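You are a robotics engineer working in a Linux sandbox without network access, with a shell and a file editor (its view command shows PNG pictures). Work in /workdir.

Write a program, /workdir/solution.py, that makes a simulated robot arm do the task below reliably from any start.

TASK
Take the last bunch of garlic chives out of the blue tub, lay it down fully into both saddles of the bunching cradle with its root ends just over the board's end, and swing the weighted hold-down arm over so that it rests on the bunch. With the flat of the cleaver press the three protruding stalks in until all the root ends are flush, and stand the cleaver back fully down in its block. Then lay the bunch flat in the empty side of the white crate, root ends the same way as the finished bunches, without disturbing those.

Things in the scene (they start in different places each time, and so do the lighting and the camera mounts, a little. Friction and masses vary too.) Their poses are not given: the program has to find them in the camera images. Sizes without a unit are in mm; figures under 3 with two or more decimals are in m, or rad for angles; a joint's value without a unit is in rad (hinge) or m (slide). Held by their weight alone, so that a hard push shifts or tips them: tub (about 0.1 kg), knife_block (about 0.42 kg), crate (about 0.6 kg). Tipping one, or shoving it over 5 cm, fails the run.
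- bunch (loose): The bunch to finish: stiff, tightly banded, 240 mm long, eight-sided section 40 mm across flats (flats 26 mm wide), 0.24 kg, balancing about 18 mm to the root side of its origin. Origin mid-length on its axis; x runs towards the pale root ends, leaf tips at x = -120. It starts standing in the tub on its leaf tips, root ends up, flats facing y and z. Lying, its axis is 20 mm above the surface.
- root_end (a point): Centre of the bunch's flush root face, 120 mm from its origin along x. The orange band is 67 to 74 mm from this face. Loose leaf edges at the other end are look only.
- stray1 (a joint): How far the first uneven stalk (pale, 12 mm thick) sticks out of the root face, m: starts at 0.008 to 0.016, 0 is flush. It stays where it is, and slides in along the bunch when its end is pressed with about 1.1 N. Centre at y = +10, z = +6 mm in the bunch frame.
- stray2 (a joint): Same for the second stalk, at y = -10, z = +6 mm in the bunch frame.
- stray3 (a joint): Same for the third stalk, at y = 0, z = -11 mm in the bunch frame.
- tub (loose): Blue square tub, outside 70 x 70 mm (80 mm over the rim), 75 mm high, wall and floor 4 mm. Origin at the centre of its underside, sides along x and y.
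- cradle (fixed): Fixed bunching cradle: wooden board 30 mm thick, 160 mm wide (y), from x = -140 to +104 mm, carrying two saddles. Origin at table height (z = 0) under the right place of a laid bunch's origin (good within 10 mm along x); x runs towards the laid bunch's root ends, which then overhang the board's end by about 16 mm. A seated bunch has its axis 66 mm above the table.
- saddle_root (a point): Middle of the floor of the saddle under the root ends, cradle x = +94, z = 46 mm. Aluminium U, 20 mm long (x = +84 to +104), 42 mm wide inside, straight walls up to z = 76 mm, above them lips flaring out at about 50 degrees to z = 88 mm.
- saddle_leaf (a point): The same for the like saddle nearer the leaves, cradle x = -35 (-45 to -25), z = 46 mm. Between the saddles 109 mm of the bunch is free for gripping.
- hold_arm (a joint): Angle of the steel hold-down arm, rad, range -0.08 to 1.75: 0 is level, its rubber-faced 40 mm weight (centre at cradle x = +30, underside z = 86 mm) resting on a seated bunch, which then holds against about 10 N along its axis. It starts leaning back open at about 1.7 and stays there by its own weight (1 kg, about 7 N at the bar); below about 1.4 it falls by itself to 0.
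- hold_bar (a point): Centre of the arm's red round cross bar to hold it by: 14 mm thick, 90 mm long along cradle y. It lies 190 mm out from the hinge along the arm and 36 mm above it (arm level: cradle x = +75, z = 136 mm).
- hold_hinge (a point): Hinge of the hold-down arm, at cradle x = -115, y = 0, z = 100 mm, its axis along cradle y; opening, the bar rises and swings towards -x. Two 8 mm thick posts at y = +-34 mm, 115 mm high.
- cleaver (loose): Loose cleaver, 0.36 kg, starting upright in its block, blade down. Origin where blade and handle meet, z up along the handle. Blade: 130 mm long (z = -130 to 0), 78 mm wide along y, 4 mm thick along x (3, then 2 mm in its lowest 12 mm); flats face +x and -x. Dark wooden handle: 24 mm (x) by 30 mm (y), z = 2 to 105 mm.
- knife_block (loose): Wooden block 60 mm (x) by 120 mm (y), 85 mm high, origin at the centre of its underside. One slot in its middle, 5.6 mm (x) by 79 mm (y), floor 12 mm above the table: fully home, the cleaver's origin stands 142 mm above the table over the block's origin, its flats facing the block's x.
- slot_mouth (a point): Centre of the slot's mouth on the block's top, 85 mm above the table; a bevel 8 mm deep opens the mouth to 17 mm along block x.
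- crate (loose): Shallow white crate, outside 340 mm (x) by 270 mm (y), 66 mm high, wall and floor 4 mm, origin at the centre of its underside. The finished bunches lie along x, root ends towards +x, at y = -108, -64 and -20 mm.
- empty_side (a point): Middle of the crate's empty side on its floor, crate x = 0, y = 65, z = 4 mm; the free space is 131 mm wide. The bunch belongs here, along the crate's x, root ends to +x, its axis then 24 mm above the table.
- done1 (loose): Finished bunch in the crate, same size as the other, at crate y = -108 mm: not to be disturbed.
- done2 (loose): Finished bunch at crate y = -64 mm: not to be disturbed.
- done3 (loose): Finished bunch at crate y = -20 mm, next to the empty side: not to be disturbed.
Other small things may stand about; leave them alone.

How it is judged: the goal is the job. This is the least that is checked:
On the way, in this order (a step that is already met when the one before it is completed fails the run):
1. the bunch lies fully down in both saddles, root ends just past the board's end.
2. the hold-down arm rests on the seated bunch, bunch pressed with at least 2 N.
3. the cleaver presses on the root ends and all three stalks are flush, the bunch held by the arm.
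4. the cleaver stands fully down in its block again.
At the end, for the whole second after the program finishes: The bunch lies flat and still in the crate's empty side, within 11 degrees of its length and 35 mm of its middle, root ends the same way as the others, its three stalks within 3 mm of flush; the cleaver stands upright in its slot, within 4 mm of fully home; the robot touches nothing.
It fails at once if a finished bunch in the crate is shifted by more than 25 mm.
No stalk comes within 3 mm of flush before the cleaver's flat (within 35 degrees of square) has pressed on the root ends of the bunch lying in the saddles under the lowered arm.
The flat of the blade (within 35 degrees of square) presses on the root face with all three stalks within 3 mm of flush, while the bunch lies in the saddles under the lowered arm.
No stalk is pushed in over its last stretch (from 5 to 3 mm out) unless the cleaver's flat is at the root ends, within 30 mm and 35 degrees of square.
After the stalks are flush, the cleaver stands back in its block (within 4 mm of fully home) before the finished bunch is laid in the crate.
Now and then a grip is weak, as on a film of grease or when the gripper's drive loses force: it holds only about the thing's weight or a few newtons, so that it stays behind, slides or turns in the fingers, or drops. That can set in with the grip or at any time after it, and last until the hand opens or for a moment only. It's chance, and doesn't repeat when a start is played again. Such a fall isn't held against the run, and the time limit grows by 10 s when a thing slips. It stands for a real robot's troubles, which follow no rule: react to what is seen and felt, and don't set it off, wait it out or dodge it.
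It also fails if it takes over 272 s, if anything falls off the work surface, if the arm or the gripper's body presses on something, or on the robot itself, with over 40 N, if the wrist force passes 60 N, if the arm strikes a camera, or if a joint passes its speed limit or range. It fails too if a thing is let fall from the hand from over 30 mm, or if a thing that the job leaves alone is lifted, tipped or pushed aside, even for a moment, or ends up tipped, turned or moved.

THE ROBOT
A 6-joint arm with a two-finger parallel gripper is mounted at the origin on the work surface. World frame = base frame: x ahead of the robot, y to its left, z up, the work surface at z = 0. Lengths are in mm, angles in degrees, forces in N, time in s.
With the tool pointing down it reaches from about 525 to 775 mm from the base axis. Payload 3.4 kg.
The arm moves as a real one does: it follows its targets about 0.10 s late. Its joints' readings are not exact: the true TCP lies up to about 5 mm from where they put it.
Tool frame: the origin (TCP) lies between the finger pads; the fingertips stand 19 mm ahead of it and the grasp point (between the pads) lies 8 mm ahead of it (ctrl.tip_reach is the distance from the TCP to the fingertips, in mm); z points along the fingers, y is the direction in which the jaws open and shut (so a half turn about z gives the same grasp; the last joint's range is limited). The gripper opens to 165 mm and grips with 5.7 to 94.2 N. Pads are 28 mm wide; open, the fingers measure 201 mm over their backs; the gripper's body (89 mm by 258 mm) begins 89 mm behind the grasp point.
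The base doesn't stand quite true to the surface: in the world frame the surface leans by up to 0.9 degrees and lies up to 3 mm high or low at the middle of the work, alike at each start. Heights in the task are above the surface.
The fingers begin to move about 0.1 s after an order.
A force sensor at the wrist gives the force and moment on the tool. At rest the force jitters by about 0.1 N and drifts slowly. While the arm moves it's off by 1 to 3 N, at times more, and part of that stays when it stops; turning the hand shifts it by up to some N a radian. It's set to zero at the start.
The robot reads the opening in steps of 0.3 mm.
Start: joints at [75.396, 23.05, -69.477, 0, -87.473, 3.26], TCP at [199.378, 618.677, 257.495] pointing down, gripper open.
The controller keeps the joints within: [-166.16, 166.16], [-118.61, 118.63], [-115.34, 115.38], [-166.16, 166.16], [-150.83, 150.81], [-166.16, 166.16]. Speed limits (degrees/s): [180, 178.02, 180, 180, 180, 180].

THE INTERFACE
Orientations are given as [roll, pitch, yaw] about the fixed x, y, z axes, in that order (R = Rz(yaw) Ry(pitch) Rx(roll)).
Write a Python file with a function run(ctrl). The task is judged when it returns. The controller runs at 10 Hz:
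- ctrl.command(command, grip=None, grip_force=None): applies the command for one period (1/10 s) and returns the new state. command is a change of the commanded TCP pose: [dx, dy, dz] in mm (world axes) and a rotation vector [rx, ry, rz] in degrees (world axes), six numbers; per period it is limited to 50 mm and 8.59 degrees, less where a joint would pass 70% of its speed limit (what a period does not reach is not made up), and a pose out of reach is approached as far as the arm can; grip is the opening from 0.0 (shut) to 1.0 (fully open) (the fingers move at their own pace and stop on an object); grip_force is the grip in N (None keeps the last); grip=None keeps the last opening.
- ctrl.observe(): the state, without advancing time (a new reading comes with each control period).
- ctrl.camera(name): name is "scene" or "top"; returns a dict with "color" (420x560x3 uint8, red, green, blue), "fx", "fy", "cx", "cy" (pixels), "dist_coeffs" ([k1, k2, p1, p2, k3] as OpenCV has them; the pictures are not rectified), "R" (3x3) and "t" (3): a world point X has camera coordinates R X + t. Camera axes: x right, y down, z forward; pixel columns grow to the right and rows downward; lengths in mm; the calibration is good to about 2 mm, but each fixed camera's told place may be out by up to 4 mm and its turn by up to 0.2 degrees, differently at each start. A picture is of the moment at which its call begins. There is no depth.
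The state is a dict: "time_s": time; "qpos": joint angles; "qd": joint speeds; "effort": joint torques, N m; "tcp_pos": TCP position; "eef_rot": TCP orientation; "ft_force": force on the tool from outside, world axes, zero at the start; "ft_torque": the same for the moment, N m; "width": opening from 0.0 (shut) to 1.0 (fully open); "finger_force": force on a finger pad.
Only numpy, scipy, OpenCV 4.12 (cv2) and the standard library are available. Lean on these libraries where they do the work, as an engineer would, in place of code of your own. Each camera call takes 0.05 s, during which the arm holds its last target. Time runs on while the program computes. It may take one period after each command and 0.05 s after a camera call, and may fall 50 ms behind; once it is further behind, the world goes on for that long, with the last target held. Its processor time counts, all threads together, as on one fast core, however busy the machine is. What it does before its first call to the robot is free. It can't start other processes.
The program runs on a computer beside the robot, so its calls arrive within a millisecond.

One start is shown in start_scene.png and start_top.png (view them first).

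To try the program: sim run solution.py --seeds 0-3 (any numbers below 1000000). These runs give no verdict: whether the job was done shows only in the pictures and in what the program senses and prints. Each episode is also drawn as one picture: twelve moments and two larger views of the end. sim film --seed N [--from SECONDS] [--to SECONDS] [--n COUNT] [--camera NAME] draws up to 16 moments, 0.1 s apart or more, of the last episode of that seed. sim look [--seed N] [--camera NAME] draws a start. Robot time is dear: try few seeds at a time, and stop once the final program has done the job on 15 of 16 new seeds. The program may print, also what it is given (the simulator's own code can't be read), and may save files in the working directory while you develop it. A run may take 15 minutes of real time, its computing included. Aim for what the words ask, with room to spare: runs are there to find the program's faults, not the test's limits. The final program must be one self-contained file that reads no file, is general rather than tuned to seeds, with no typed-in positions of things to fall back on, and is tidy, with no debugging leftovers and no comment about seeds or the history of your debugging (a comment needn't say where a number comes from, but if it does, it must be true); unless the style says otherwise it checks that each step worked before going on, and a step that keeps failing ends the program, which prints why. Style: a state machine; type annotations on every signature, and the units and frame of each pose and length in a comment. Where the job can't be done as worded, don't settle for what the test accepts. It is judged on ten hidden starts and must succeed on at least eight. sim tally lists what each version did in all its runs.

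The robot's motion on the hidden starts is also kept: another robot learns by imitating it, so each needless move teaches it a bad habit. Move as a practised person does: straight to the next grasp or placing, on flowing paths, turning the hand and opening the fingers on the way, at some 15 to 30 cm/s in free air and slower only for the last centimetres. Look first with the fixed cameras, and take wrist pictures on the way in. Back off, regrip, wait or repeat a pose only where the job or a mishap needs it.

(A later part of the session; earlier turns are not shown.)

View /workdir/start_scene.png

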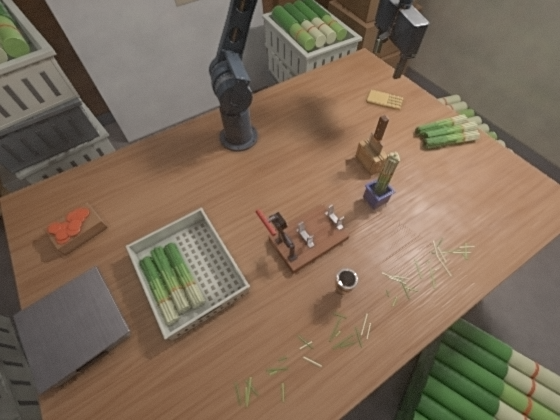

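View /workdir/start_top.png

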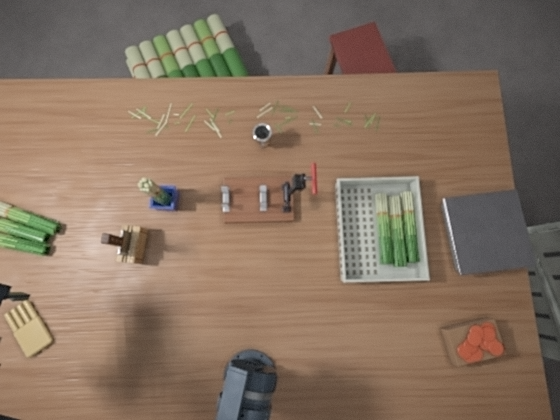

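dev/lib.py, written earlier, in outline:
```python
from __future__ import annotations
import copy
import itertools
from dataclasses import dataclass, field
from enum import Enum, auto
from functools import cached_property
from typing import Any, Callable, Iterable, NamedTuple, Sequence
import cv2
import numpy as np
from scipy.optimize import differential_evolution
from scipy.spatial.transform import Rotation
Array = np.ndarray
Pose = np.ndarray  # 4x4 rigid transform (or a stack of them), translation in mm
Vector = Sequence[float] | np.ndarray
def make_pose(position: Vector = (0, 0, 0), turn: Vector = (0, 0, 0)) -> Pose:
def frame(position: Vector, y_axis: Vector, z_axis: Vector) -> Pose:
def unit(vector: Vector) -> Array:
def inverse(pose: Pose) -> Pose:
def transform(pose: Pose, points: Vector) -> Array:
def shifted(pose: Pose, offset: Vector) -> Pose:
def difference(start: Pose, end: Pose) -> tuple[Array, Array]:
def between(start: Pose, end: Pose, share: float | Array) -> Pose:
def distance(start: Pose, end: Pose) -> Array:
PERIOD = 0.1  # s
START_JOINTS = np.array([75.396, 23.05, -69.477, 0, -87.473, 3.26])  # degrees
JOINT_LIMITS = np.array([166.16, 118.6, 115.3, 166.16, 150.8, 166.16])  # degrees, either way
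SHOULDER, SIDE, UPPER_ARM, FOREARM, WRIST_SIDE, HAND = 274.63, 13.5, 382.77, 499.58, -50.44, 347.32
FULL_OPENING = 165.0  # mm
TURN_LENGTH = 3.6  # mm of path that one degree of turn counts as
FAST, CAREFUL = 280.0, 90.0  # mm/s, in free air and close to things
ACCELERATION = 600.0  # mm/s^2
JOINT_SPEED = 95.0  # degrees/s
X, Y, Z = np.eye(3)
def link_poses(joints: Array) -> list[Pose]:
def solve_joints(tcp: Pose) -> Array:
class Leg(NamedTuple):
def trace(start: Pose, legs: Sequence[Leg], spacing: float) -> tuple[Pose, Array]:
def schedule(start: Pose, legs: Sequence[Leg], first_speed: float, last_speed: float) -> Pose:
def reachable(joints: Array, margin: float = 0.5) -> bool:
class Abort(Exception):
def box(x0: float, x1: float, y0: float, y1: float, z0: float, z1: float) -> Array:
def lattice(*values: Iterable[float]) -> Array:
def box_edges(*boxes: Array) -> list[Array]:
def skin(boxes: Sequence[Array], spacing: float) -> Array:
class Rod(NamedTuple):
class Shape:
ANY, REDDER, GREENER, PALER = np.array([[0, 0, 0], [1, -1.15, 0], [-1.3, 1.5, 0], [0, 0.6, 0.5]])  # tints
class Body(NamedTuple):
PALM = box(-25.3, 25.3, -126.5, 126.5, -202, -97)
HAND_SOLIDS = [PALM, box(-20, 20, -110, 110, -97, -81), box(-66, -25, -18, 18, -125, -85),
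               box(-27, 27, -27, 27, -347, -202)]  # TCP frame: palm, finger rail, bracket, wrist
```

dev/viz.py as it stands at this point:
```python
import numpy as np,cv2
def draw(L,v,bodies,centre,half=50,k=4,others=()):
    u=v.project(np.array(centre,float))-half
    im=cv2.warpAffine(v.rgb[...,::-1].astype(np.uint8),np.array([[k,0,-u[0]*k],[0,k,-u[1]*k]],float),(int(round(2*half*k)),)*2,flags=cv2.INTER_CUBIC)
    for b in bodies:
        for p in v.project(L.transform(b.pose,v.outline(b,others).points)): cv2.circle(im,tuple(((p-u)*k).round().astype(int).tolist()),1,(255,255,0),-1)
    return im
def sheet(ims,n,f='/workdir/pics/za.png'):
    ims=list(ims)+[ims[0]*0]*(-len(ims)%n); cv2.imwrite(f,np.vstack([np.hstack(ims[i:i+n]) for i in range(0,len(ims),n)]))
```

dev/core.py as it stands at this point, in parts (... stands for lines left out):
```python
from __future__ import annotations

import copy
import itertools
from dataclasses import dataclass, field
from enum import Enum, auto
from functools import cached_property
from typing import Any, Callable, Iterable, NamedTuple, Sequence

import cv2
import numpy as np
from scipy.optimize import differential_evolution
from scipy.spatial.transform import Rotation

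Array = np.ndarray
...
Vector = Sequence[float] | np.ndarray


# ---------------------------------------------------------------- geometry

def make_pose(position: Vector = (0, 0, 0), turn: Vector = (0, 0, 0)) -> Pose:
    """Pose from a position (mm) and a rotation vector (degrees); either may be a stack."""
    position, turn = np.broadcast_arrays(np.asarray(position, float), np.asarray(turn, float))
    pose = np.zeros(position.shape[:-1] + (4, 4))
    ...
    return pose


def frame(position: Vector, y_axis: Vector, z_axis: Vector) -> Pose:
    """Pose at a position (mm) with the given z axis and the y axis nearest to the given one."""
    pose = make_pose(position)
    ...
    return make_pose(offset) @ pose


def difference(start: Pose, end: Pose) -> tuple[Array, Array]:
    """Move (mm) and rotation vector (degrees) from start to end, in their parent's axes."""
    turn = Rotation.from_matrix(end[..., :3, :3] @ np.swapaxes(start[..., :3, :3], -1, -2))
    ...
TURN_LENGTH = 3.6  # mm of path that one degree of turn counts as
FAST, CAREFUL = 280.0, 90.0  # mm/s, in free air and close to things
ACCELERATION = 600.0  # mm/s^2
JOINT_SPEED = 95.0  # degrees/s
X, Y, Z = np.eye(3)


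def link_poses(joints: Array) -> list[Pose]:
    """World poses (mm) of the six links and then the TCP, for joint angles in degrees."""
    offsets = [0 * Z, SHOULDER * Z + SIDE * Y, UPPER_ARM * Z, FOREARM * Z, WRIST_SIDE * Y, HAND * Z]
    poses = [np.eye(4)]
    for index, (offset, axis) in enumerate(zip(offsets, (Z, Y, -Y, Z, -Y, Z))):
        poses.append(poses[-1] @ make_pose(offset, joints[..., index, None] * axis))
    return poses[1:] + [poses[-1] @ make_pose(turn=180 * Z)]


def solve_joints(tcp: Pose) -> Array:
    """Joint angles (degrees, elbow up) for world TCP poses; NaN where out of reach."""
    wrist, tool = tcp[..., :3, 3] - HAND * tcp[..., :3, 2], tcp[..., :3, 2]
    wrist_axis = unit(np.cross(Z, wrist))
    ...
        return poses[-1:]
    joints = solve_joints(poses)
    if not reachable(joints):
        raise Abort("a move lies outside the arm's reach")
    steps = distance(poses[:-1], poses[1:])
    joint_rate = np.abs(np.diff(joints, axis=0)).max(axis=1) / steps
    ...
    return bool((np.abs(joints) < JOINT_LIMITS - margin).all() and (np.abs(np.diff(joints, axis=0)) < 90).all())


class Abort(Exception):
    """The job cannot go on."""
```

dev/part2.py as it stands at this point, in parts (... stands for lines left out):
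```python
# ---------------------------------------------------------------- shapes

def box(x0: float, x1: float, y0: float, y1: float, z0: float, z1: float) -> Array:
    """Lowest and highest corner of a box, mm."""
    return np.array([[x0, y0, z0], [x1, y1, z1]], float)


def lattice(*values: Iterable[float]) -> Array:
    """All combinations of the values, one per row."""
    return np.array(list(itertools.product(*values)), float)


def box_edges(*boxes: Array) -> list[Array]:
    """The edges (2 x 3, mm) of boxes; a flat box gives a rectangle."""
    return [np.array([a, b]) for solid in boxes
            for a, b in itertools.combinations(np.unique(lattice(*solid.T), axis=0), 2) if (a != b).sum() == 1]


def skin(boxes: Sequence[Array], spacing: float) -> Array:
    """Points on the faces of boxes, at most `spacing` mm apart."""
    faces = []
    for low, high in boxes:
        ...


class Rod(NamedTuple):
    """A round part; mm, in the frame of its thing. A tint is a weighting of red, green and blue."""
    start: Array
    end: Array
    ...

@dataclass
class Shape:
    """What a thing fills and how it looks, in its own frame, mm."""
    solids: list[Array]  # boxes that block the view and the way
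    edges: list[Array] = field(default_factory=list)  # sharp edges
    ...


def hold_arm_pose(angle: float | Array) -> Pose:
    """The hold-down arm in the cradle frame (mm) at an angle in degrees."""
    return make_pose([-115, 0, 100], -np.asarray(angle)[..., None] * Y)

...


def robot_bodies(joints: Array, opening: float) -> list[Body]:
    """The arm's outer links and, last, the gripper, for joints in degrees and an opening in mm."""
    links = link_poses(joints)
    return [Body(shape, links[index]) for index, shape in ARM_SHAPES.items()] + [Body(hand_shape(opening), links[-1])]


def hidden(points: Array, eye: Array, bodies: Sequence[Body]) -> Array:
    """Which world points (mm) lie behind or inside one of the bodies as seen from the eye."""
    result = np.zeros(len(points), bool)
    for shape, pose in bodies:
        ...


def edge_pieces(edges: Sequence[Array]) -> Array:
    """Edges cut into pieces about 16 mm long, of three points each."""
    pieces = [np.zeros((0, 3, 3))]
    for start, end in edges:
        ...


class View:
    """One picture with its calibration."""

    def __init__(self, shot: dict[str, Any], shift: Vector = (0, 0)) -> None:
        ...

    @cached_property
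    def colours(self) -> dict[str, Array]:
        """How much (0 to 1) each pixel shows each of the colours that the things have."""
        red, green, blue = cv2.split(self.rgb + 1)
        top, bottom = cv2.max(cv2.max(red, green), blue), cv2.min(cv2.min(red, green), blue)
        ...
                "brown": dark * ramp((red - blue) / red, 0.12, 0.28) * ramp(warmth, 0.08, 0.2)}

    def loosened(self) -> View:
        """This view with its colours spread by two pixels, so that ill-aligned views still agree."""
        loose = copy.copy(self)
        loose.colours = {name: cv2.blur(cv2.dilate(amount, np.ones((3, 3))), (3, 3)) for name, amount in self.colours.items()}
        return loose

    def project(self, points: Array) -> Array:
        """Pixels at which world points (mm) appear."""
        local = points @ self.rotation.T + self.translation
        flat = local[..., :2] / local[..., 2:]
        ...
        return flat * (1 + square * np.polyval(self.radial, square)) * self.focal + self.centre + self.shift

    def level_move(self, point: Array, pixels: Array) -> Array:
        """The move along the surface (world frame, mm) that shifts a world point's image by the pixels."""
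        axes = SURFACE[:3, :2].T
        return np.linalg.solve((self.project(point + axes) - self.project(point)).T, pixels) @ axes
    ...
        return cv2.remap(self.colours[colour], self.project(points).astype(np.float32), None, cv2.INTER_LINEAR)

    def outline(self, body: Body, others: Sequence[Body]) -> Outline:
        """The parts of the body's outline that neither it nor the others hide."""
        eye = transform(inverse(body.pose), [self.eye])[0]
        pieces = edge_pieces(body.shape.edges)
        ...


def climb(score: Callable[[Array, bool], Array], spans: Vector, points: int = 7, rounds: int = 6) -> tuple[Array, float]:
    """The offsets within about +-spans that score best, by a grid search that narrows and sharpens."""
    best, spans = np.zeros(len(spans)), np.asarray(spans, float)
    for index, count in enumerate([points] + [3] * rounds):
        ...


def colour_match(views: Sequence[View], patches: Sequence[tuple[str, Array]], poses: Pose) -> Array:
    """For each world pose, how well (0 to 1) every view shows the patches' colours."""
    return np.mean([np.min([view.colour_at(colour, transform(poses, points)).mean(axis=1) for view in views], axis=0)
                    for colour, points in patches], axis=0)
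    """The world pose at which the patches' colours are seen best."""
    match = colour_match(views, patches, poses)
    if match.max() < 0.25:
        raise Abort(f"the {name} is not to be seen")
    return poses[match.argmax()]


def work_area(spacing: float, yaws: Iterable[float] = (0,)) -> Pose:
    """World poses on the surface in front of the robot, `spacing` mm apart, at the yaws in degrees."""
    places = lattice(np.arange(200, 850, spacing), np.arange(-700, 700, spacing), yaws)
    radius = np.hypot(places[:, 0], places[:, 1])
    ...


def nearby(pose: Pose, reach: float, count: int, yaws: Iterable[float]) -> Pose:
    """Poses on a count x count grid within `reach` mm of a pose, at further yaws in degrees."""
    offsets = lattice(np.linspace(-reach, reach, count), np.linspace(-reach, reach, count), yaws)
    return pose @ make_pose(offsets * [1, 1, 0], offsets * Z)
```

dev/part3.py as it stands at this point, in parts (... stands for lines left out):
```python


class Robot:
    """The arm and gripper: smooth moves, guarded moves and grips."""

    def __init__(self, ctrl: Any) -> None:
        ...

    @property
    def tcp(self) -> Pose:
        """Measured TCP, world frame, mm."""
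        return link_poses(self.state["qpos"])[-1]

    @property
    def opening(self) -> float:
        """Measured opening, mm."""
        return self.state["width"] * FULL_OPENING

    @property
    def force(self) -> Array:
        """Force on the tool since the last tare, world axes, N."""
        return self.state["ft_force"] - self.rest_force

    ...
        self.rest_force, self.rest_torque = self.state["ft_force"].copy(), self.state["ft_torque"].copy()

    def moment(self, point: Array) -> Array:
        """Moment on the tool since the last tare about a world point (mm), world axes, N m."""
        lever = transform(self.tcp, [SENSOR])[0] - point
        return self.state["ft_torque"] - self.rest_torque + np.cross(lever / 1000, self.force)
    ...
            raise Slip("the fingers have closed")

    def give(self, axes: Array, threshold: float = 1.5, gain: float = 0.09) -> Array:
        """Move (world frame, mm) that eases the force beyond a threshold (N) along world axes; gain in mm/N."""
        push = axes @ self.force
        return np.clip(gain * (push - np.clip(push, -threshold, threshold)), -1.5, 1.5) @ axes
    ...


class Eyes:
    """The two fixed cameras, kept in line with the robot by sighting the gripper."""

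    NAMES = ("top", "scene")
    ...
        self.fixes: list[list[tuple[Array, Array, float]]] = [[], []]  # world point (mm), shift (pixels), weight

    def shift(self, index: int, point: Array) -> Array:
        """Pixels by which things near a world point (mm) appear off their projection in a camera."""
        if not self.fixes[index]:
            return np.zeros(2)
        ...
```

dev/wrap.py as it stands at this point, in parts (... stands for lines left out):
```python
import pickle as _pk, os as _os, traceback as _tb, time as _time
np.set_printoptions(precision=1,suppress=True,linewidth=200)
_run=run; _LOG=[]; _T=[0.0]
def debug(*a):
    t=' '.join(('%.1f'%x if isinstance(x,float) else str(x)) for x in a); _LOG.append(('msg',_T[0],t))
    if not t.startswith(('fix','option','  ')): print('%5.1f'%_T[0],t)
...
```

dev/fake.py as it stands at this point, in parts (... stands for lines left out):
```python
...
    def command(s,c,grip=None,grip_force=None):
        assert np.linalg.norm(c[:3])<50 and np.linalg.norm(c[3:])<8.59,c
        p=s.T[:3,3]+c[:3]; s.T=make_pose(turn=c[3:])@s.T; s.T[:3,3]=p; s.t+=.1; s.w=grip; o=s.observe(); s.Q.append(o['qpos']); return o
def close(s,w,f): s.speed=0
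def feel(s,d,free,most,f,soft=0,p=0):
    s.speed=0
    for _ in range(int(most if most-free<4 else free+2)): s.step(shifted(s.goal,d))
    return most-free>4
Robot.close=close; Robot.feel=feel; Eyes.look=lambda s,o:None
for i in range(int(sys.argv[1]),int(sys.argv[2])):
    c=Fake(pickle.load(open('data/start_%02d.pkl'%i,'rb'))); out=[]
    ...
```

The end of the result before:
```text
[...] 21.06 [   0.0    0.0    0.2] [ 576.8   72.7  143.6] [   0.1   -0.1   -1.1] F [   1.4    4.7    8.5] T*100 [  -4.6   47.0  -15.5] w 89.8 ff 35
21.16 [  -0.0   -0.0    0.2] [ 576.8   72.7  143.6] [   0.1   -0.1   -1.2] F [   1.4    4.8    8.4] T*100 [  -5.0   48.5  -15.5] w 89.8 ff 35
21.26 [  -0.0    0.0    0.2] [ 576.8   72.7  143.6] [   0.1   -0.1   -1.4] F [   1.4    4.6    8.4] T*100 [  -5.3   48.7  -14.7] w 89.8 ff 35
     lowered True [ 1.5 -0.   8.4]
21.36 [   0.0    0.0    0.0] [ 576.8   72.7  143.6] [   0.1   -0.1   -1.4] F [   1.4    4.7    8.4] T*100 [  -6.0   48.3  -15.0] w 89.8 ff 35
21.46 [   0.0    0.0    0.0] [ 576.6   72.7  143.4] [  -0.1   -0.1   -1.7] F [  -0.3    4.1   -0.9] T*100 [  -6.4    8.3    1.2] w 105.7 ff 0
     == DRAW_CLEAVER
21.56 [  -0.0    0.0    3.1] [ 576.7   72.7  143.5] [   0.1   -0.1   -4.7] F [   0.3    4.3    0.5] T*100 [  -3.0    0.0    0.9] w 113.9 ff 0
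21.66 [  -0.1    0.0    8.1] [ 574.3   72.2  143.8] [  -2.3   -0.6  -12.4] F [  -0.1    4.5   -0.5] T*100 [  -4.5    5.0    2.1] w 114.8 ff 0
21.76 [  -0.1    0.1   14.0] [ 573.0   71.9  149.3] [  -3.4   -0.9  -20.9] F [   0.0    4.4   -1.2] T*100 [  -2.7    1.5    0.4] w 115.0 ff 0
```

```bash
cd /workdir; python3 - <<'E'
import pickle,glob,numpy as np
for f in sorted(glob.glob('data/run*')):
    S=[(e[2],e[3]) for e in pickle.load(open(f,'rb')) if e[0]=='cmd']
    seg=[];out=[]
    for g,s in S+[(1,None)]:
        if g==0: seg.append((s['finger_force'],s['width']*165))
        elif seg:
            a=np.array(seg[4:] or [[0,0]]); out.append('%d-%d/%.1f-%.1f'%(a[:,0].min(),a[:,0].max(),a[:,1].min(),a[:,1].max())); seg=[]
    print(f[9:16],*out)
E
sim tally | tail -20
```

```text
100120_ 44-45/39.8-39.8
100120_ 44-44/39.8-39.8 34-35/89.5-89.8 79-79/23.6-23.6 34-35/89.5-89.8 44-44/39.8-39.8
102396_ 44-44/39.8-39.8 34-35/89.5-89.8 79-80/23.6-23.6 34-35/89.5-89.8 44-44/39.8-39.8
110079_ 44-45/39.8-39.8 34-35/89.5-89.8 78-79/23.6-23.9
114053_ 0-0/0.0-0.0
64903_2 44-44/39.8-39.8 34-35/89.5-89.8 79-79/23.6-23.6 34-35/89.5-89.8 44-44/39.8-39.8
68751_2 44-45/39.8-39.8
68751_2 44-44/39.8-39.8 34-35/89.5-89.5
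68751_2 44-45/39.8-39.8 34-35/89.5-89.5 79-79/23.6-23.6 34-35/89.5-89.8 44-45/39.8-39.8
71759_2 44-44/39.8-39.8 34-35/89.5-89.5 79-80/23.6-23.6 34-35/89.5-89.8 44-45/39.8-39.8
75381_2 44-45/39.8-39.8
75381_2 44-45/39.8-39.8 34-35/89.5-89.8 79-79/23.6-23.6 34-35/89.5-89.8 44-45/39.8-39.8
78686_2 44-44/40.1-40.1 34-35/89.5-89.8 79-79/23.6-23.6 34-35/89.5-89.8 44-44/39.8-39.8
81043_2 44-44/39.8-39.8 34-35/89.5-89.8 79-79/23.6-23.6 34-35/89.5-89.8 44-44/39.8-39.8
83227_2
83227_2 44-45/39.8-39.8 34-35/89.5-89.8 79-80/23.6-23.6 34-35/89.5-89.8 44-44/39.8-39.8
version 1, dev/grab.py: 2 runs, on seeds 0-1; peak wrist force 0 N, highest fall 0 mm, largest shift of a thing to be left alone 0 mm
version 2, dev/grab.py: 20 runs, on seeds 0-19; peak wrist force 0 N, highest fall 0 mm, largest shift of a thing to be left alone 0 mm
version 3, dev/ident.py: 1 runs, on seeds 0; peak wrist force 10 N, highest fall 0 mm, largest shift of a thing to be left alone 0 mm
version 4, dev/touch.py: 2 runs, on seeds 0-1; peak wrist force 13 N, highest fall 0 mm, largest shift of a thing to be left alone 0 mm
version 5, dev/try.py: 1 runs, on seeds 1; peak wrist force 10 N, highest fall 0 mm, largest shift of a thing to be left alone 0 mm
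version 6, dev/try.py: 1 runs, on seeds 1; peak wrist force 61 N, highest fall 0 mm, largest shift of a thing to be left alone 0 mm
version 7, dev/try.py: 1 runs, on seeds 1; peak wrist force 24 N, highest fall 0 mm, largest shift of a thing to be left alone 0 mm
version 8, dev/try.py: 6 runs, on seeds 2-7; peak wrist force 50 N, highest fall 0 mm, largest shift of a thing to be left alone 0 mm
version 9, dev/try.py: 7 runs, on seeds 3,5-6,8-11; peak wrist force 28 N, highest fall 0 mm, largest shift of a thing to be left alone 0 mm
The program as it stands hasn't run.
```

```bash
cd /workdir; cat > dev/t4.py <<'E'
import sys,pickle,glob; sys.path.insert(0,'dev')
import lib as L; from lib import *; from viz import *
ims=[]
for f in sorted(glob.glob('data/run*')):
    log=pickle.load(open(f,'rb')); C=[e for e in log if e[0]=='cam' and abs(e[2]['width']*165-23.7)<1]
    if len(C)==6 and len(ims)<48:
        for e in (C[1],C[3],C[5],C[0],C[2],C[4]): ims.append(draw(L,View(e[3]),[],e[2]['tcp_pos']-80*Z,40,3.4))
sheet(ims,6)
E
python3 dev/t4.py
```

View /workdir/pics/za.png

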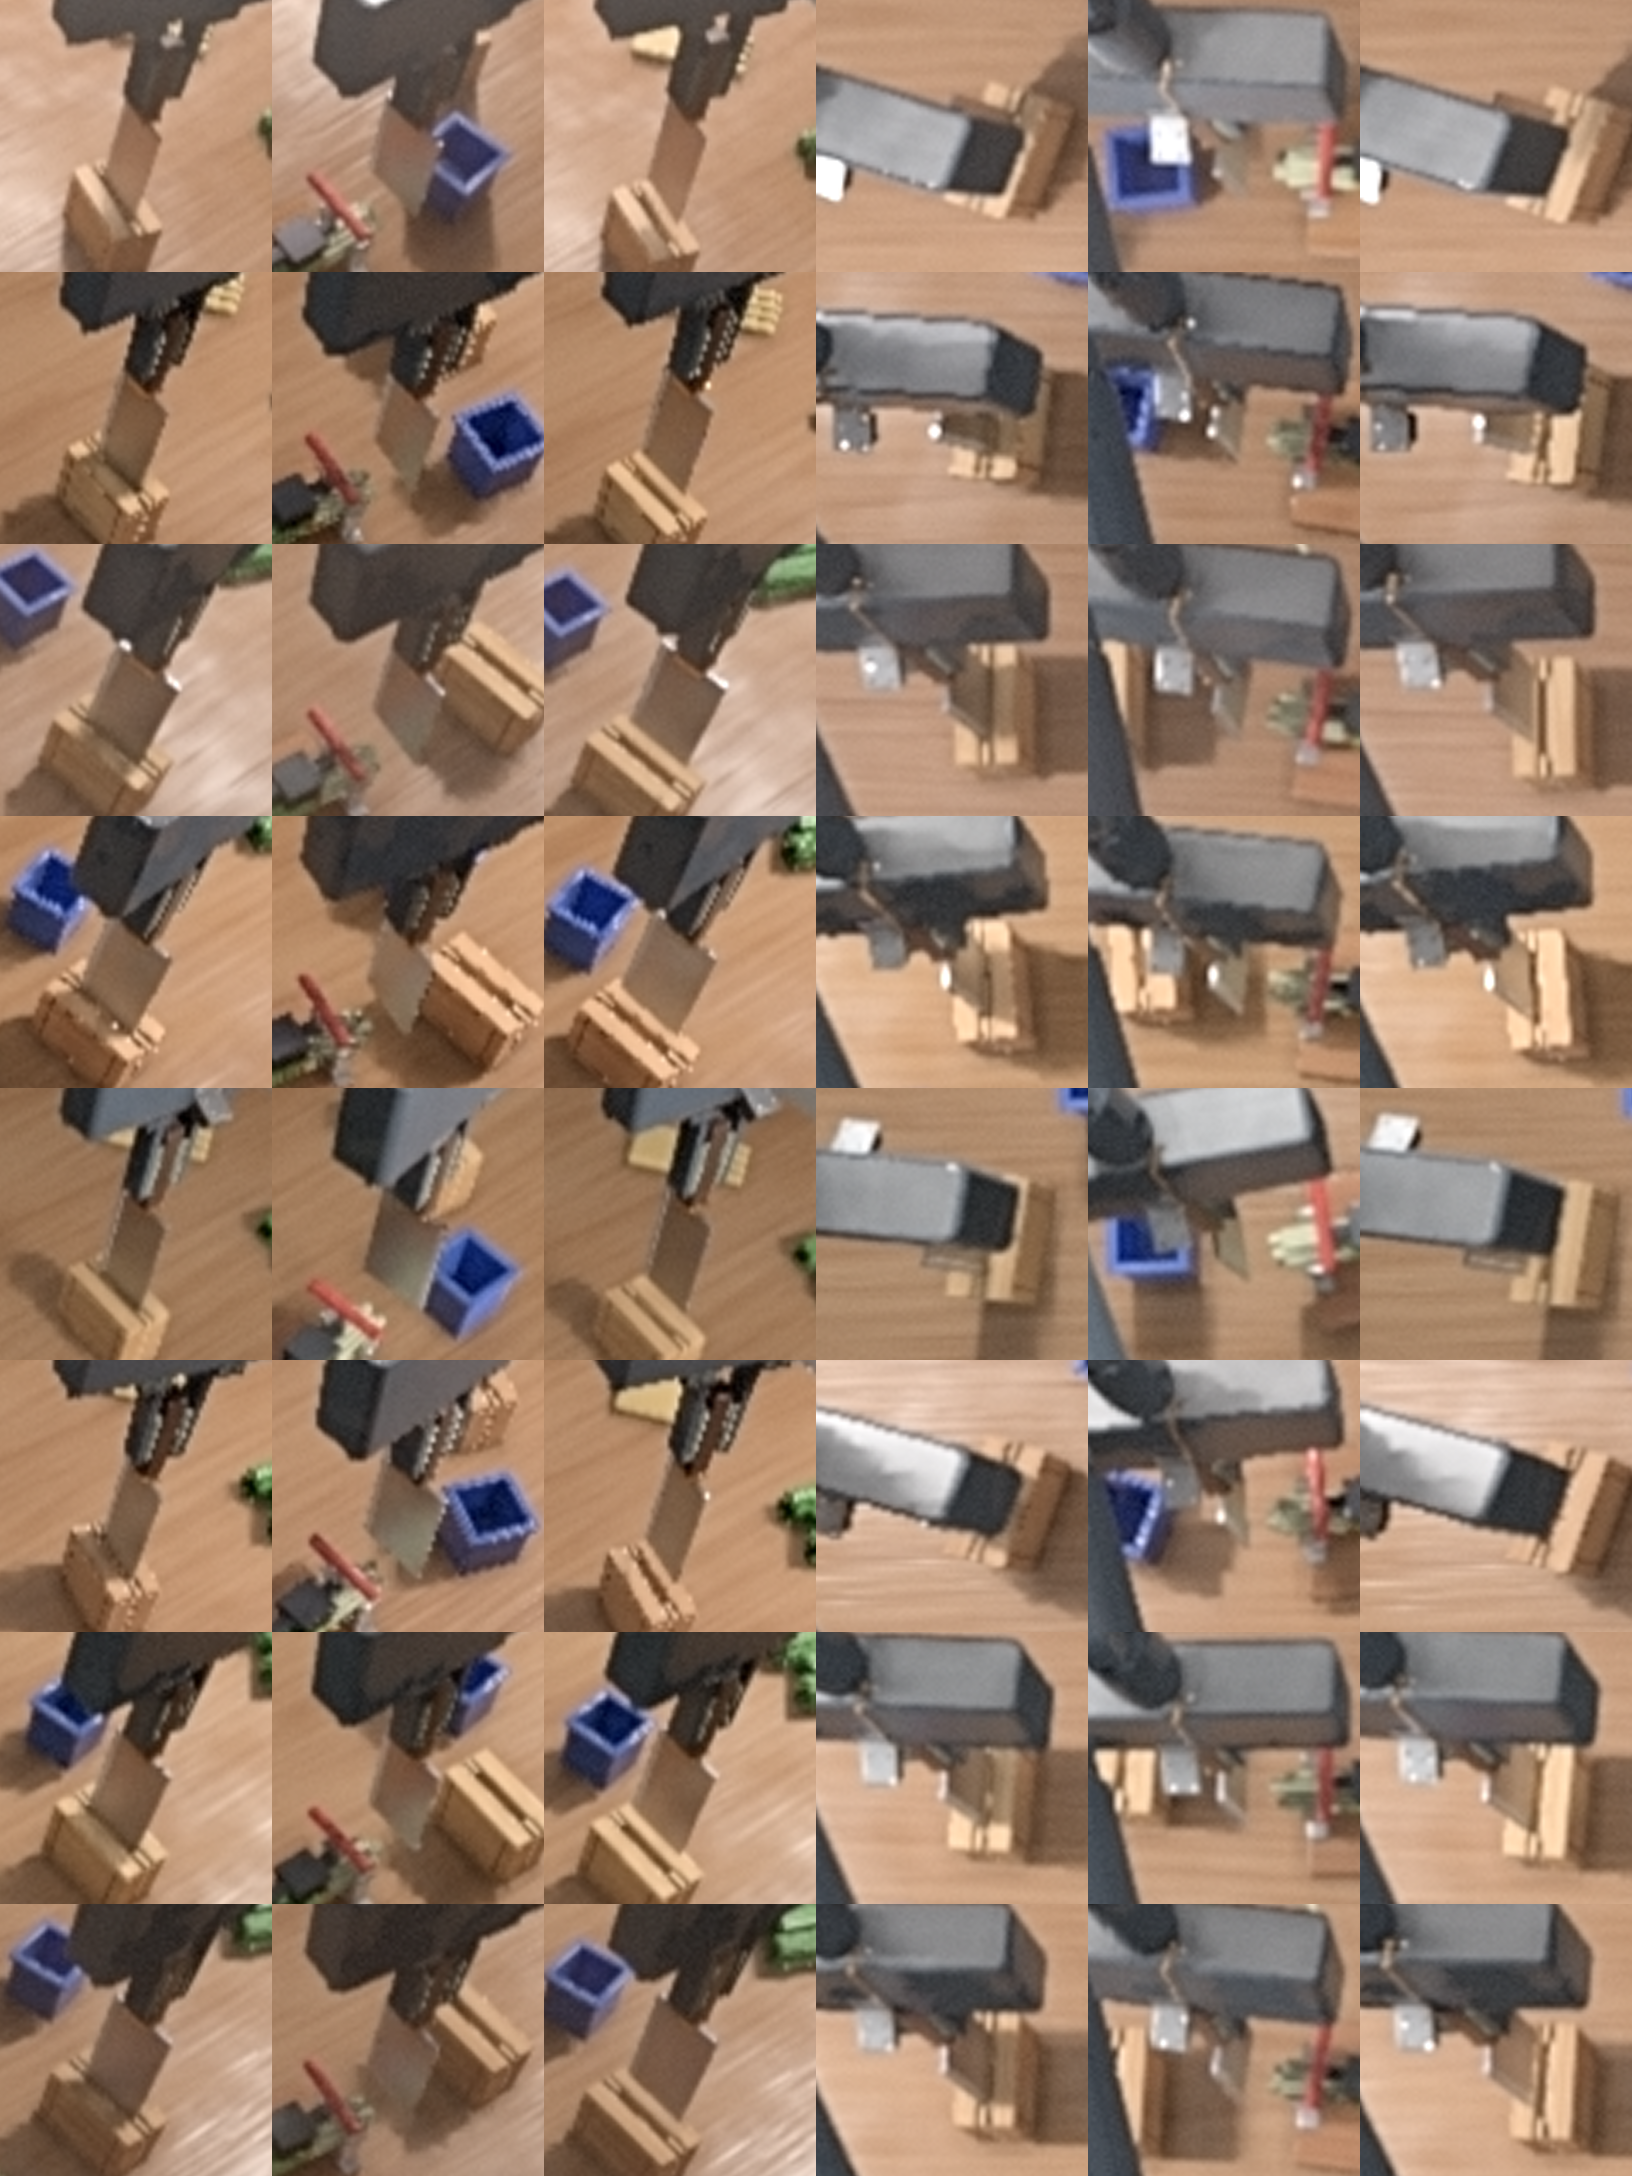

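```bash
cd /workdir; cp dev/lib.py dev/lib_v1.py
python3 - <<'E'
s=open('dev/core.py').read()
head='''"""Finish the last bunch of garlic chives: tub, cradle, hold-down arm, cleaver, crate.

Lengths are in mm, angles in degrees and forces in N. A pose is a 4x4 matrix in the world (robot base)
frame unless its comment names another frame.

The two fixed cameras find the things by their colours and edges, and are kept in line with the robot by
sighting the gripper. Every placing ends by touch. The job is a state machine (class Job).
"""
'''
s=head+s.replace("from scipy.optimize import differential_evolution\n","")
s=s.replace("import itertools\n","import itertools\nfrom collections import Counter\n")
s=s.replace('''

class Abort(Exception):
    """The job cannot go on."""
''','')
s=s.replace('''

# ---------------------------------------------------------------- geometry
''','''
X, Y, Z = np.eye(3)


class Abort(Exception):
    """The job cannot go on."""


class Mishap(Exception):
    """A step went wrong, but may be tried again after a fresh look."""


# ---------------------------------------------------------------- geometry
''').replace("JOINT_SPEED = 95.0  # degrees/s\nX, Y, Z = np.eye(3)\n","JOINT_SPEED = 95.0  # degrees/s\n")
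a=s.index('def frame(');b=s.index('def unit(')
s=s[:a]+s[b:]
s=s.replace('''def difference(''','''def relative(frame: Pose, pose: Pose) -> Array:
    """Position (mm) of a pose in another pose's frame."""
    return (inverse(frame) @ pose)[:3, 3]


def difference(''')
s=s.replace('raise Abort("a move lies','raise Mishap("a move lies')
open('dev/core.py','w').write(s)
E
cat > dev/part2.py <<'E'


# ---------------------------------------------------------------- shapes

def box(x0: float, x1: float, y0: float, y1: float, z0: float, z1: float) -> Array:
    """Lowest and highest corner of a box, mm."""
    return np.array([[x0, y0, z0], [x1, y1, z1]], float)


def walls(x: float, y: float, thickness: float, z0: float, z1: float) -> list[Array]:
    """Four boxes around an opening of +-x by +-y, mm."""
    wide, deep = x + thickness, y + thickness
    return [box(-wide, wide, -deep, -y, z0, z1), box(-wide, wide, y, deep, z0, z1),
            box(-wide, -x, -y, y, z0, z1), box(x, wide, -y, y, z0, z1)]


def lattice(*values: Iterable[float]) -> Array:
    """All combinations of the values, one per row."""
    return np.stack(np.meshgrid(*map(list, values), indexing="ij"), -1).reshape(-1, len(values)).astype(float)


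def box_edges(*boxes: Array) -> list[Array]:
    """The edges (2 x 3, mm) of boxes; a flat box gives a rectangle."""
    return [np.array([a, b]) for solid in boxes
            for a, b in itertools.combinations(np.unique(lattice(*solid.T), axis=0), 2) if (a != b).sum() == 1]


def skin(boxes: Sequence[Array], spacing: float) -> Array:
    """Points on the faces of boxes, at most `spacing` mm apart."""
    faces = []
    for low, high in boxes:
        points = lattice(*(np.linspace(a, b, int(np.ceil((b - a) / spacing)) + 1) for a, b in zip(low, high)))
        faces.append(points[((points == low) | (points == high)).any(axis=1)])
    return np.concatenate(faces)


class Rod(NamedTuple):
    """A round part; mm, in the frame of its thing."""
    start: Array
    end: Array
    radius: float
    tints: tuple[Array, Array]  # colour weights that come out larger on the rod than beyond its sides and ends


@dataclass
class Shape:
    """What a thing fills and how it looks, in its own frame, mm."""
    solids: list[Array]  # boxes that block the view and the way
    edges: list[Array] = field(default_factory=list)
    rods: list[Rod] = field(default_factory=list)
    patches: list[tuple[str, Array]] = field(default_factory=list)  # a colour, and points that show it
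    middle: Vector = (0, 0, 0)  # of what is seen of it


class Body(NamedTuple):
    shape: Shape
    pose: Pose  # world frame, mm


ANY, REDDER, PALER = np.array([[0, 0, 0], [1, -1.15, 0], [0, 0.6, 0.5]])  # weights of red, green and blue

# The robot: the gripper in the TCP frame, the arm's outer links in their own frames; mm.
PALM, RAIL = box(-25.3, 25.3, -126.5, 126.5, -202, -97), box(-20, 20, -110, 110, -97, -81)
BRACKET, WRIST = box(-66, -25, -18, 18, -125, -85), box(-27, 27, -27, 27, -347, -202)
LINK_SHAPES = {2: Shape([box(-24, 24, -24, 24, 0, 290), box(-45, 45, -45, 45, 290, 450)]),
               3: Shape([box(-42, 42, -70, 85, -42, 42)])}


def finger_boxes(opening: float) -> list[Array]:
    """The fingers in the TCP frame at an opening, mm."""
    inner, outer = opening / 2 + 1, opening / 2 + 18
    return [box(-13, 13, inner, outer, -81, 19), box(-13, 13, -outer, -inner, -81, 19)]


def robot_bodies(joints: Array, opening: float) -> list[Body]:
    """The arm's outer links and, last, the gripper, for joints in degrees and an opening in mm."""
    links, fingers = link_poses(joints), finger_boxes(opening)
    hand = Shape([PALM, RAIL, BRACKET, WRIST, *fingers], box_edges(PALM, *fingers), middle=-120 * Z)
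    return [Body(shape, links[index]) for index, shape in LINK_SHAPES.items()] + [Body(hand, links[-1])]


# The things, each in the frame that the task gives it; mm.
TUB = Shape(walls(31, 31, 4, 0, 70) + walls(31, 31, 9, 70, 75),
            box_edges(box(-35, 35, -35, 35, 0, 70), box(-40, 40, -40, 40, 75, 75), box(-31, 31, -31, 31, 75, 75)),
            patches=[("blue", lattice((-26, 0, 26), (-26, 0, 26), (45, 73)))], middle=55 * Z)
BUNCH = Shape([box(-120, 136, -20, 20, -20, 20)], rods=[Rod(-120 * X, 123 * X, 20, (ANY, PALER))], middle=40 * X)
STANDING = make_pose(124 * Z, -90 * Y)  # the bunch on its leaf tips, tub frame

BLADE, HANDLE = box(-2, 2, -39, 39, -130, 0), box(-12, 12, -15, 15, 2, 105)
CLEAVER = Shape([BLADE, HANDLE], box_edges(BLADE * [0, 1, 1], HANDLE))
SHEATHED = make_pose(142 * Z)  # the cleaver fully home, block frame
SLOT_DEPTH = 73.0
BLOCK = Shape([box(-30, 30, -60, 60, 0, 85)], box_edges(box(-30, 30, -60, 60, 0, 85)), middle=50 * Z)
LOADED_BLOCK = Shape(BLOCK.solids + [transform(SHEATHED, solid) for solid in CLEAVER.solids],
                     BLOCK.edges + [transform(SHEATHED, edge) for edge in CLEAVER.edges],
                     patches=[("brown", lattice([0], [0], range(157, 242, 12)))], middle=110 * Z)

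OPEN_ANGLE = 100.2  # degrees; the open hold-down arm leans on its stop
BAR = np.array([190.0, 0, 36])  # the hold-down arm's frame has its origin on the hinge and x along the arm
HOLD_ARM = Shape([box(-10, 200, -10, 10, -10, 10), box(122, 168, -22, 22, -14, 28), box(183, 197, -45, 45, 29, 43)],
                 patches=[("red", BAR + lattice([0], range(-42, 43, 12), [0]))])


def hold_arm_pose(angle: float | Array) -> Pose:
    """The hold-down arm in the cradle frame (mm) at an angle in degrees."""
    return make_pose([-115, 0, 100], -np.asarray(angle)[..., None] * Y)


OPEN_BAR = transform(hold_arm_pose(OPEN_ANGLE), [BAR])[0]  # cradle frame
SADDLES = [box(x - 10, x + 10, *section) for x in (94, -35)
           for section in ((-42, 42, 30, 34), (-24, 24, 34, 46), (21, 24, 46, 78), (-24, -21, 46, 78),
                           (25, 34, 82, 86), (-34, -25, 82, 86))]
CRADLE = Shape([box(-140, 104, -80, 80, 0, 30), box(-125, -105, -38, 38, 30, 115), *SADDLES],
               box_edges(box(-139, 103, -79, 79, 29, 29), *SADDLES),
               [Rod(OPEN_BAR - 45 * Y, OPEN_BAR + 45 * Y, 7, (REDDER, REDDER))],
               [("red", OPEN_BAR + lattice([0], range(-42, 43, 12), [0])),
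                ("grey", lattice((94, -35), (-12, 0, 12), [46])), ("grey", lattice((94, -35), (-28, 28), [82])),
                ("dark", lattice([-115], (-30, -10, 10, 30), [100]))], 70 * Z)
SEATED = make_pose(66 * Z)  # the bunch in the saddles, cradle frame

CRATE = Shape(walls(166, 131, 10, 0, 66) + [box(-125, 125, -128, 0, 0, 44)],
              box_edges(box(-176, 176, -141, 141, 66, 66), box(-166, 166, -131, 131, 66, 66)), [],
              [("green", lattice((-90, -30), (-100, -64, -20), [40])),
               ("grey", np.r_[lattice((-140, 0, 140), (40, 100), [30]), lattice([145], (-100, -30), [40])]),
               ("grey", np.r_[lattice((-168, -80, 0, 80, 168), (-133, 133), [66]),
                              lattice((-168, 168), (-60, 0, 60), [66])])], 66 * Z)
PACKED = make_pose([0, 65, 24])  # the bunch in the empty side, crate frame

SHAPES = {"tub": TUB, "cradle": CRADLE, "block": BLOCK, "crate": CRATE, "bunch": BUNCH, "cleaver": CLEAVER}

# How this robot stands, which is alike at each start.
SURFACE = make_pose([0, 0, -3.0], [-0.206, -0.574, 0])  # the work surface, found by touch; world frame, mm
BASE_TURN = make_pose(turn=0.45 * Z)  # the cameras see the arm turned about this much further than it reads
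UP = SURFACE[:3, 2]


def height(points: Array) -> Array:
    """Height (mm) of world points above the work surface."""
    return (points - SURFACE[:3, 3]) @ UP


def raised(pose: Pose, rise: float) -> Pose:
    """A world pose moved `rise` mm away from the work surface."""
    return shifted(pose, rise * UP)


def clearance(points: Array, bodies: Sequence[Body]) -> float:
    """Least distance (mm, at most 60) from world points to the bodies and the work surface."""
    points = points.reshape(-1, 3)
    least = float(height(points).min(initial=60))
    for shape, pose in bodies:
        local, solids = transform(inverse(pose), points), np.array(shape.solids)
        local = local[((local > solids.min(axis=(0, 1)) - least) & (local < solids.max(axis=(0, 1)) + least)).all(1)]
        outside = np.maximum(np.maximum(solids[:, None, 0] - local, local - solids[:, None, 1]), 0)
        least = float(np.linalg.norm(outside, axis=-1).min(initial=least))
    return least


def hidden(points: Array, eye: Array, bodies: Sequence[Body]) -> Array:
    """Which world points (mm) lie behind or inside one of the bodies as seen from the eye."""
    result = np.zeros(len(points), bool)
    for shape, pose in bodies:
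        local = transform(inverse(pose), np.r_[points, eye[None]])
        cores = np.array(shape.solids)[:, :, None] + np.array([0.4, -0.4])[:, None, None]
        reach = (cores - local[:-1]) / (local[-1] - local[:-1] + 1e-9)
        result |= (np.maximum(reach.min(axis=1).max(axis=-1), 0) < reach.max(axis=1).min(axis=-1)).any(axis=0)
    return result


# ---------------------------------------------------------------- seeing

def ramp(values: Array, zero: float, one: float) -> Array:
    """Values mapped linearly so that `zero` gives 0 and `one` gives 1, and held in that range."""
    return np.clip((values - zero) / (one - zero), 0, 1)


class Outline(NamedTuple):
    points: Array  # three for each short piece, in the thing's frame, mm
    tints: Array  # for each piece, the colour step expected across it; zero for any step


def edge_pieces(edges: Sequence[Array]) -> Array:
    """Edges cut into pieces about 16 mm long, of three points each."""
    pieces = [np.zeros((0, 3, 3))]
    for start, end in edges:
        count = 3 * round(np.linalg.norm(end - start) / 16 + 0.1)
        pieces.append((start + (np.arange(count)[:, None] + 0.5) / max(count, 1) * (end - start)).reshape(-1, 3, 3))
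    return np.concatenate(pieces)


def rod_outline(rod: Rod, eye: Array) -> list[tuple[Array, Array, Array]]:
    """A rod's sides and ends seen from an eye (mm, its thing's frame): pieces, the way inwards, and the tint."""
    axis = unit(rod.end - rod.start)
    side = rod.radius * unit(np.cross(axis, eye - rod.start))
    lines = [(edge_pieces([np.array([rod.start, rod.end]) + out]), -out, rod.tints[0]) for out in (side, -side)]
    angles = np.radians(np.linspace(-50, 50, 9)).reshape(3, 3, 1)
    for centre, inward in ((rod.start, axis), (rod.end, -axis)):
        bulge = np.cross(side, axis) * np.sign(inward @ (eye - centre))
        lines.append((centre + np.sin(angles) * side + np.cos(angles) * bulge, inward, rod.tints[1]))
    return lines


class View:
    """One picture with its calibration."""

    def __init__(self, shot: dict[str, Any]) -> None:
        self.extrinsics = np.eye(4)  # world frame to camera frame, mm
        self.extrinsics[:3] = np.c_[shot["R"], shot["t"]] @ BASE_TURN
        self.focal, self.centre = np.array([shot["fx"], shot["fy"]]), np.array([shot["cx"], shot["cy"]])
        self.radial = np.asarray(shot["dist_coeffs"])[[4, 1, 0]]
        self.shift = np.zeros(2)  # pixels by which things appear off their projection
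        self.rgb = shot["color"].astype(np.float32)
        self.old_greens: Array | float = 0.0  # 1 at pixels that show other bunches than the one to finish
        tone = 16 * np.sqrt(self.rgb)
        self.slopes = [cv2.Scharr(tone, -1, *order, scale=1 / 32) for order in ((1, 0), (0, 1))]
        self.soft_slopes = [cv2.GaussianBlur(slope, (0, 0), 1.0) for slope in self.slopes]

    @property
    def eye(self) -> Array:
        """The camera's position, world frame, mm."""
        return inverse(self.extrinsics)[:3, 3]

    @cached_property
    def colours(self) -> dict[str, Array]:
        """How much (0 to 1) each pixel shows each of the colours that the things have."""
        red, green, blue = cv2.split(self.rgb + 1)
        top, bottom = cv2.max(cv2.max(red, green), blue), cv2.min(cv2.min(red, green), blue)
        small = cv2.resize(top, None, fx=0.25, fy=0.25, interpolation=cv2.INTER_AREA).clip(1, 255).astype(np.uint8)
        light = top / cv2.resize(cv2.medianBlur(small, 21), top.shape[::-1])
        warmth, yellow = (red - green) / red, (green - blue) / green
        dark, new = ramp(light, 0.7, 0.5), 1 - self.old_greens
        return {"blue": ramp((blue - cv2.max(red, green)) / blue, 0.05, 0.2),
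                "red": ramp(warmth, 0.24, 0.36) * ramp((green - blue) / (red - green).clip(1), 0.32, 0.2),
                "green": new * ramp(warmth, 0.1, -0.04) * ramp(yellow, 0.1, 0.25),
                "pale": new * ramp(np.abs(warmth - 0.05), 0.12, 0.07) * ramp(yellow, 0.08, 0.15),
                "wood": ramp(warmth, 0.1, 0.18),
                "grey": ramp(1 - bottom / top, 0.25, 0.15) * ramp(light, 0.5, 0.7),
                "dark": dark,
                "brown": dark * ramp((red - blue) / red, 0.12, 0.28) * ramp(warmth, 0.08, 0.2)}

    def loosened(self) -> View:
        """This view with its colours spread by two pixels, so that ill-aligned views still agree."""
        loose = copy.copy(self)
        loose.colours = {name: cv2.blur(cv2.dilate(amount, np.ones((3, 3))), (3, 3))
                         for name, amount in self.colours.items()}
        return loose

    def project(self, points: Array) -> Array:
        """Pixels at which world points (mm) appear."""
        local = points @ self.extrinsics[:3, :3].T + self.extrinsics[:3, 3]
        flat = local[..., :2] / local[..., 2:]
        square = flat[..., :1] ** 2 + flat[..., 1:] ** 2
        return flat * (1 + square * np.polyval(self.radial, square)) * self.focal + self.centre + self.shift

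    def align(self, body: Body, seen: Pose) -> None:
        """Shift the projection so that the body falls where the world pose `seen` falls now."""
        meant, found = self.project(transform(np.array([body.pose, seen]), [body.shape.middle]))[:, 0]
        self.shift = self.shift + found - meant

    def level_move(self, point: Array, pixels: Array) -> Array:
        """The move along the surface (world frame, mm) that shifts a world point's image by the pixels."""
        axes = SURFACE[:3, :2].T
        return np.linalg.solve((self.project(point + axes) - self.project(point)).T, pixels) @ axes

    def colour_at(self, colour: str, points: Array) -> Array:
        """Amount of a colour at world points (trials x points x 3, mm)."""
        return cv2.remap(self.colours[colour], self.project(points).astype(np.float32), None, cv2.INTER_LINEAR)

    def outline(self, body: Body, others: Sequence[Body]) -> Outline:
        """The parts of the body's outline that neither it nor the others hide."""
        pieces, eye = edge_pieces(body.shape.edges), self.eye
        pieces = pieces[~hidden(transform(body.pose, pieces.reshape(-1, 3)), eye, [body]).reshape(-1, 3).any(axis=1)]
        tints = np.zeros((len(pieces), 3))
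        for rod in body.shape.rods:
            for line, inward, tint in rod_outline(rod, transform(inverse(body.pose), [eye])[0]):
                ends = self.project(transform(body.pose, [line[0, 0], line[0, 2], line[0, 0] + inward]))
                side = np.sign(np.linalg.det(ends[1:] - ends[0]))
                pieces, tints = np.r_[pieces, line], np.r_[tints, np.tile(side * tint, (len(line), 1))]
        points = transform(body.pose, pieces.reshape(-1, 3))
        outside = (np.abs(self.project(points) - self.centre) > self.centre - 10).any(axis=1)
        seen = ~(outside | hidden(points, eye, others)).reshape(-1, 3).any(axis=1)
        return Outline(pieces[seen].reshape(-1, 3), tints[seen])

    def contrast(self, pixels: Array, tints: Array, soft: bool) -> Array:
        """Mean edge strength across an outline laid on the sharp or softened picture (trials x points x 2)."""
        if not pixels.size:
            return np.zeros(len(pixels))
        slopes = [cv2.remap(slope, pixels.astype(np.float32), None, cv2.INTER_LINEAR if soft else cv2.INTER_CUBIC)
                  for slope in (self.soft_slopes if soft else self.slopes)]
        right, down = ((slope[:, 0::3] + slope[:, 1::3] + slope[:, 2::3]) / 3 for slope in slopes)
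        along = pixels[:, 2::3] - pixels[:, 0::3]
        length = np.linalg.norm(along, axis=-1) + 1e-6
        step = (down * along[..., :1] - right * along[..., 1:]) / length[..., None]
        tinted = (step * tints).sum(axis=-1)
        strength = np.where(tints.any(axis=1), 1.5 * tinted / np.sqrt(np.abs(tinted) + 2),
                            np.sqrt(np.linalg.norm(step, axis=-1) + 2) - 2)
        return (length * strength).sum(axis=1) / (length.sum(axis=1) + 20)


Score = Callable[[Array, bool], Array]  # rates a stack of trials, coarsely or finely; higher is better


class Fit(NamedTuple):
    pose: Pose  # world frame, mm
    score: float


def climb(score: Score, spans: Vector, counts: int | Sequence[int] = 7, rounds: int = 6) -> tuple[Array, float]:
    """The offsets within about +-spans that score best, by a grid search that narrows and sharpens."""
    best, spans = np.zeros(len(spans)), np.asarray(spans, float)
    for index in range(rounds + 1):
        counts = np.broadcast_to(3 if index else counts, spans.shape)
        trials = best + lattice(*(np.linspace(-span, span, count) if span else [0] for span, count in zip(spans, counts)))
        scores = score(trials, index == 0)
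        best, spans = trials[scores.argmax()], spans * 1.25 / (counts - 1)
    return best, float(scores.max())


def fit_pose(score: Score, pose: Pose, spans: Vector, counts: int | Sequence[int] = 7, rounds: int = 6) -> Fit:
    """The best world pose within +-spans of a pose (x, y, z in mm and turns in degrees, in its own frame)."""
    def rate(offsets: Array, soft: bool) -> Array:
        return score(pose @ make_pose(offsets[:, :3], offsets[:, 3:]), soft)

    best, value = climb(rate, spans, counts, rounds)
    return Fit(pose @ make_pose(best[:3], best[3:]), value)


def best_fit(fits: Iterable[Fit]) -> Fit:
    return max(fits, key=lambda fit: fit.score)


def colour_match(views: Sequence[View], patches: Sequence[tuple[str, Array]], poses: Pose) -> Array:
    """For each world pose, how well (0 to 1) every view shows the patches' colours."""
    return np.mean([np.min([view.colour_at(colour, transform(poses, points)).mean(axis=1) for view in views], axis=0)
                    for colour, points in patches], axis=0)


def edge_score(views: Sequence[View], body: Body, others: Sequence[Body] = ()) -> Score:
    """Rates world poses near the body's by the edges seen along its outline, and coarsely also by colour."""
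    outlines = [view.outline(body, others) for view in views]

    def score(poses: Pose, soft: bool) -> Array:
        strength = np.mean([view.contrast(view.project(transform(poses, line.points)), line.tints, soft)
                            for view, line in zip(views, outlines)], axis=0)
        return strength + colour_match(views, body.shape.patches, poses) if soft and body.shape.patches else strength

    return score


def bunch_score(views: Sequence[View]) -> Score:
    """Rates world poses of the bunch by its colours: 1 if all show, 0 if it is hidden, below if wood shows."""
    stations = np.r_[np.linspace(-116, 42, 24), np.linspace(58, 117, 9)][:, None, None]  # mm along its axis
    around = np.radians([-55, 0, 55])[:, None]

    def score(poses: Pose, soft: bool) -> Array:
        axis, centre = poses[:, None, None, :3, 0], poses[:, None, None, :3, 3]
        total = np.zeros(len(poses))
        for view in views:
            side = 19 * unit(np.cross(axis, view.eye - centre))
            points = centre + stations * axis + np.sin(around) * side + np.cos(around) * np.cross(side, axis)
            points = points.reshape(len(poses), -1, 3)
            leaves, roots = points[:, :72], points[:, 72:]
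            total += view.colour_at("green", leaves).sum(axis=1) + view.colour_at("pale", roots).sum(axis=1)
            total -= 0.6 * (view.colour_at("wood", points).sum(axis=1) + view.colour_at("green", roots).sum(axis=1))
        return total / (len(views) * len(stations) * len(around))

    return score


def cleaver_score(views: Sequence[View], pose: Pose, others: Sequence[Body]) -> Score:
    """Rates world poses of the cleaver near a pose by its edges and by where the dark handle ends."""
    edges = edge_score(views, Body(CLEAVER, pose), others)
    handle, blade = lattice([0], (-8, 8), range(4, 100, 6)), lattice([0], (-8, 8), range(-64, -10, 6))

    def score(poses: Pose, soft: bool) -> Array:
        dark = [view.colour_at("dark", transform(poses, handle)).sum(axis=1)
                - view.colour_at("dark", transform(poses, blade)).sum(axis=1) for view in views]
        return edges(poses, soft) + 2 * np.mean(dark, axis=0) / len(handle)

    return score


def work_area(spacing: float, yaws: Iterable[float] = (0,)) -> Pose:
    """World poses on the surface in front of the robot, `spacing` mm apart, at the yaws in degrees."""
    places = lattice(np.arange(200, 850, spacing), np.arange(-700, 700, spacing), yaws)
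    places = places[np.abs(np.hypot(places[:, 0], places[:, 1]) - 625) < 225]
    return SURFACE @ make_pose(places * [1, 1, 0], places * Z)


PLACES, PLACES_AND_YAWS = work_area(8), work_area(30, range(0, 360, 15))


def nearby(pose: Pose, reach: float, count: int, yaws: Iterable[float]) -> Pose:
    """Poses on a count x count grid within `reach` mm of a pose, at further yaws in degrees."""
    offsets = lattice(np.linspace(-reach, reach, count), np.linspace(-reach, reach, count), yaws)
    return pose @ make_pose(offsets * [1, 1, 0], offsets * Z)


def best_place(views: Sequence[View], patches: Sequence[tuple[str, Array]], poses: Pose, name: str) -> Pose:
    """The one of the world poses at which the patches' colours are seen best."""
    match = colour_match(views, patches, poses)
    if match.max() < 0.25:
        raise Abort(f"the {name} is not to be seen")
    return poses[match.argmax()]


def fit_level(views: Sequence[View], body: Body, others: Sequence[Body], reach: float, yaw: float,
              counts: int | Sequence[int] = 5, rounds: int = 5) -> Fit:
    """Edge fit of a thing standing on the surface within `reach` mm and `yaw` degrees of the body's pose."""
    return fit_pose(edge_score(views, body, others), body.pose, [reach, reach, 0, 0, 0, yaw], counts, rounds)


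def fit_standing(views: Sequence[View], body: Body, others: Sequence[Body], yaws: Iterable[float]) -> Pose:
    """World pose of a thing standing near the body's pose, at about one of the further yaws (degrees).

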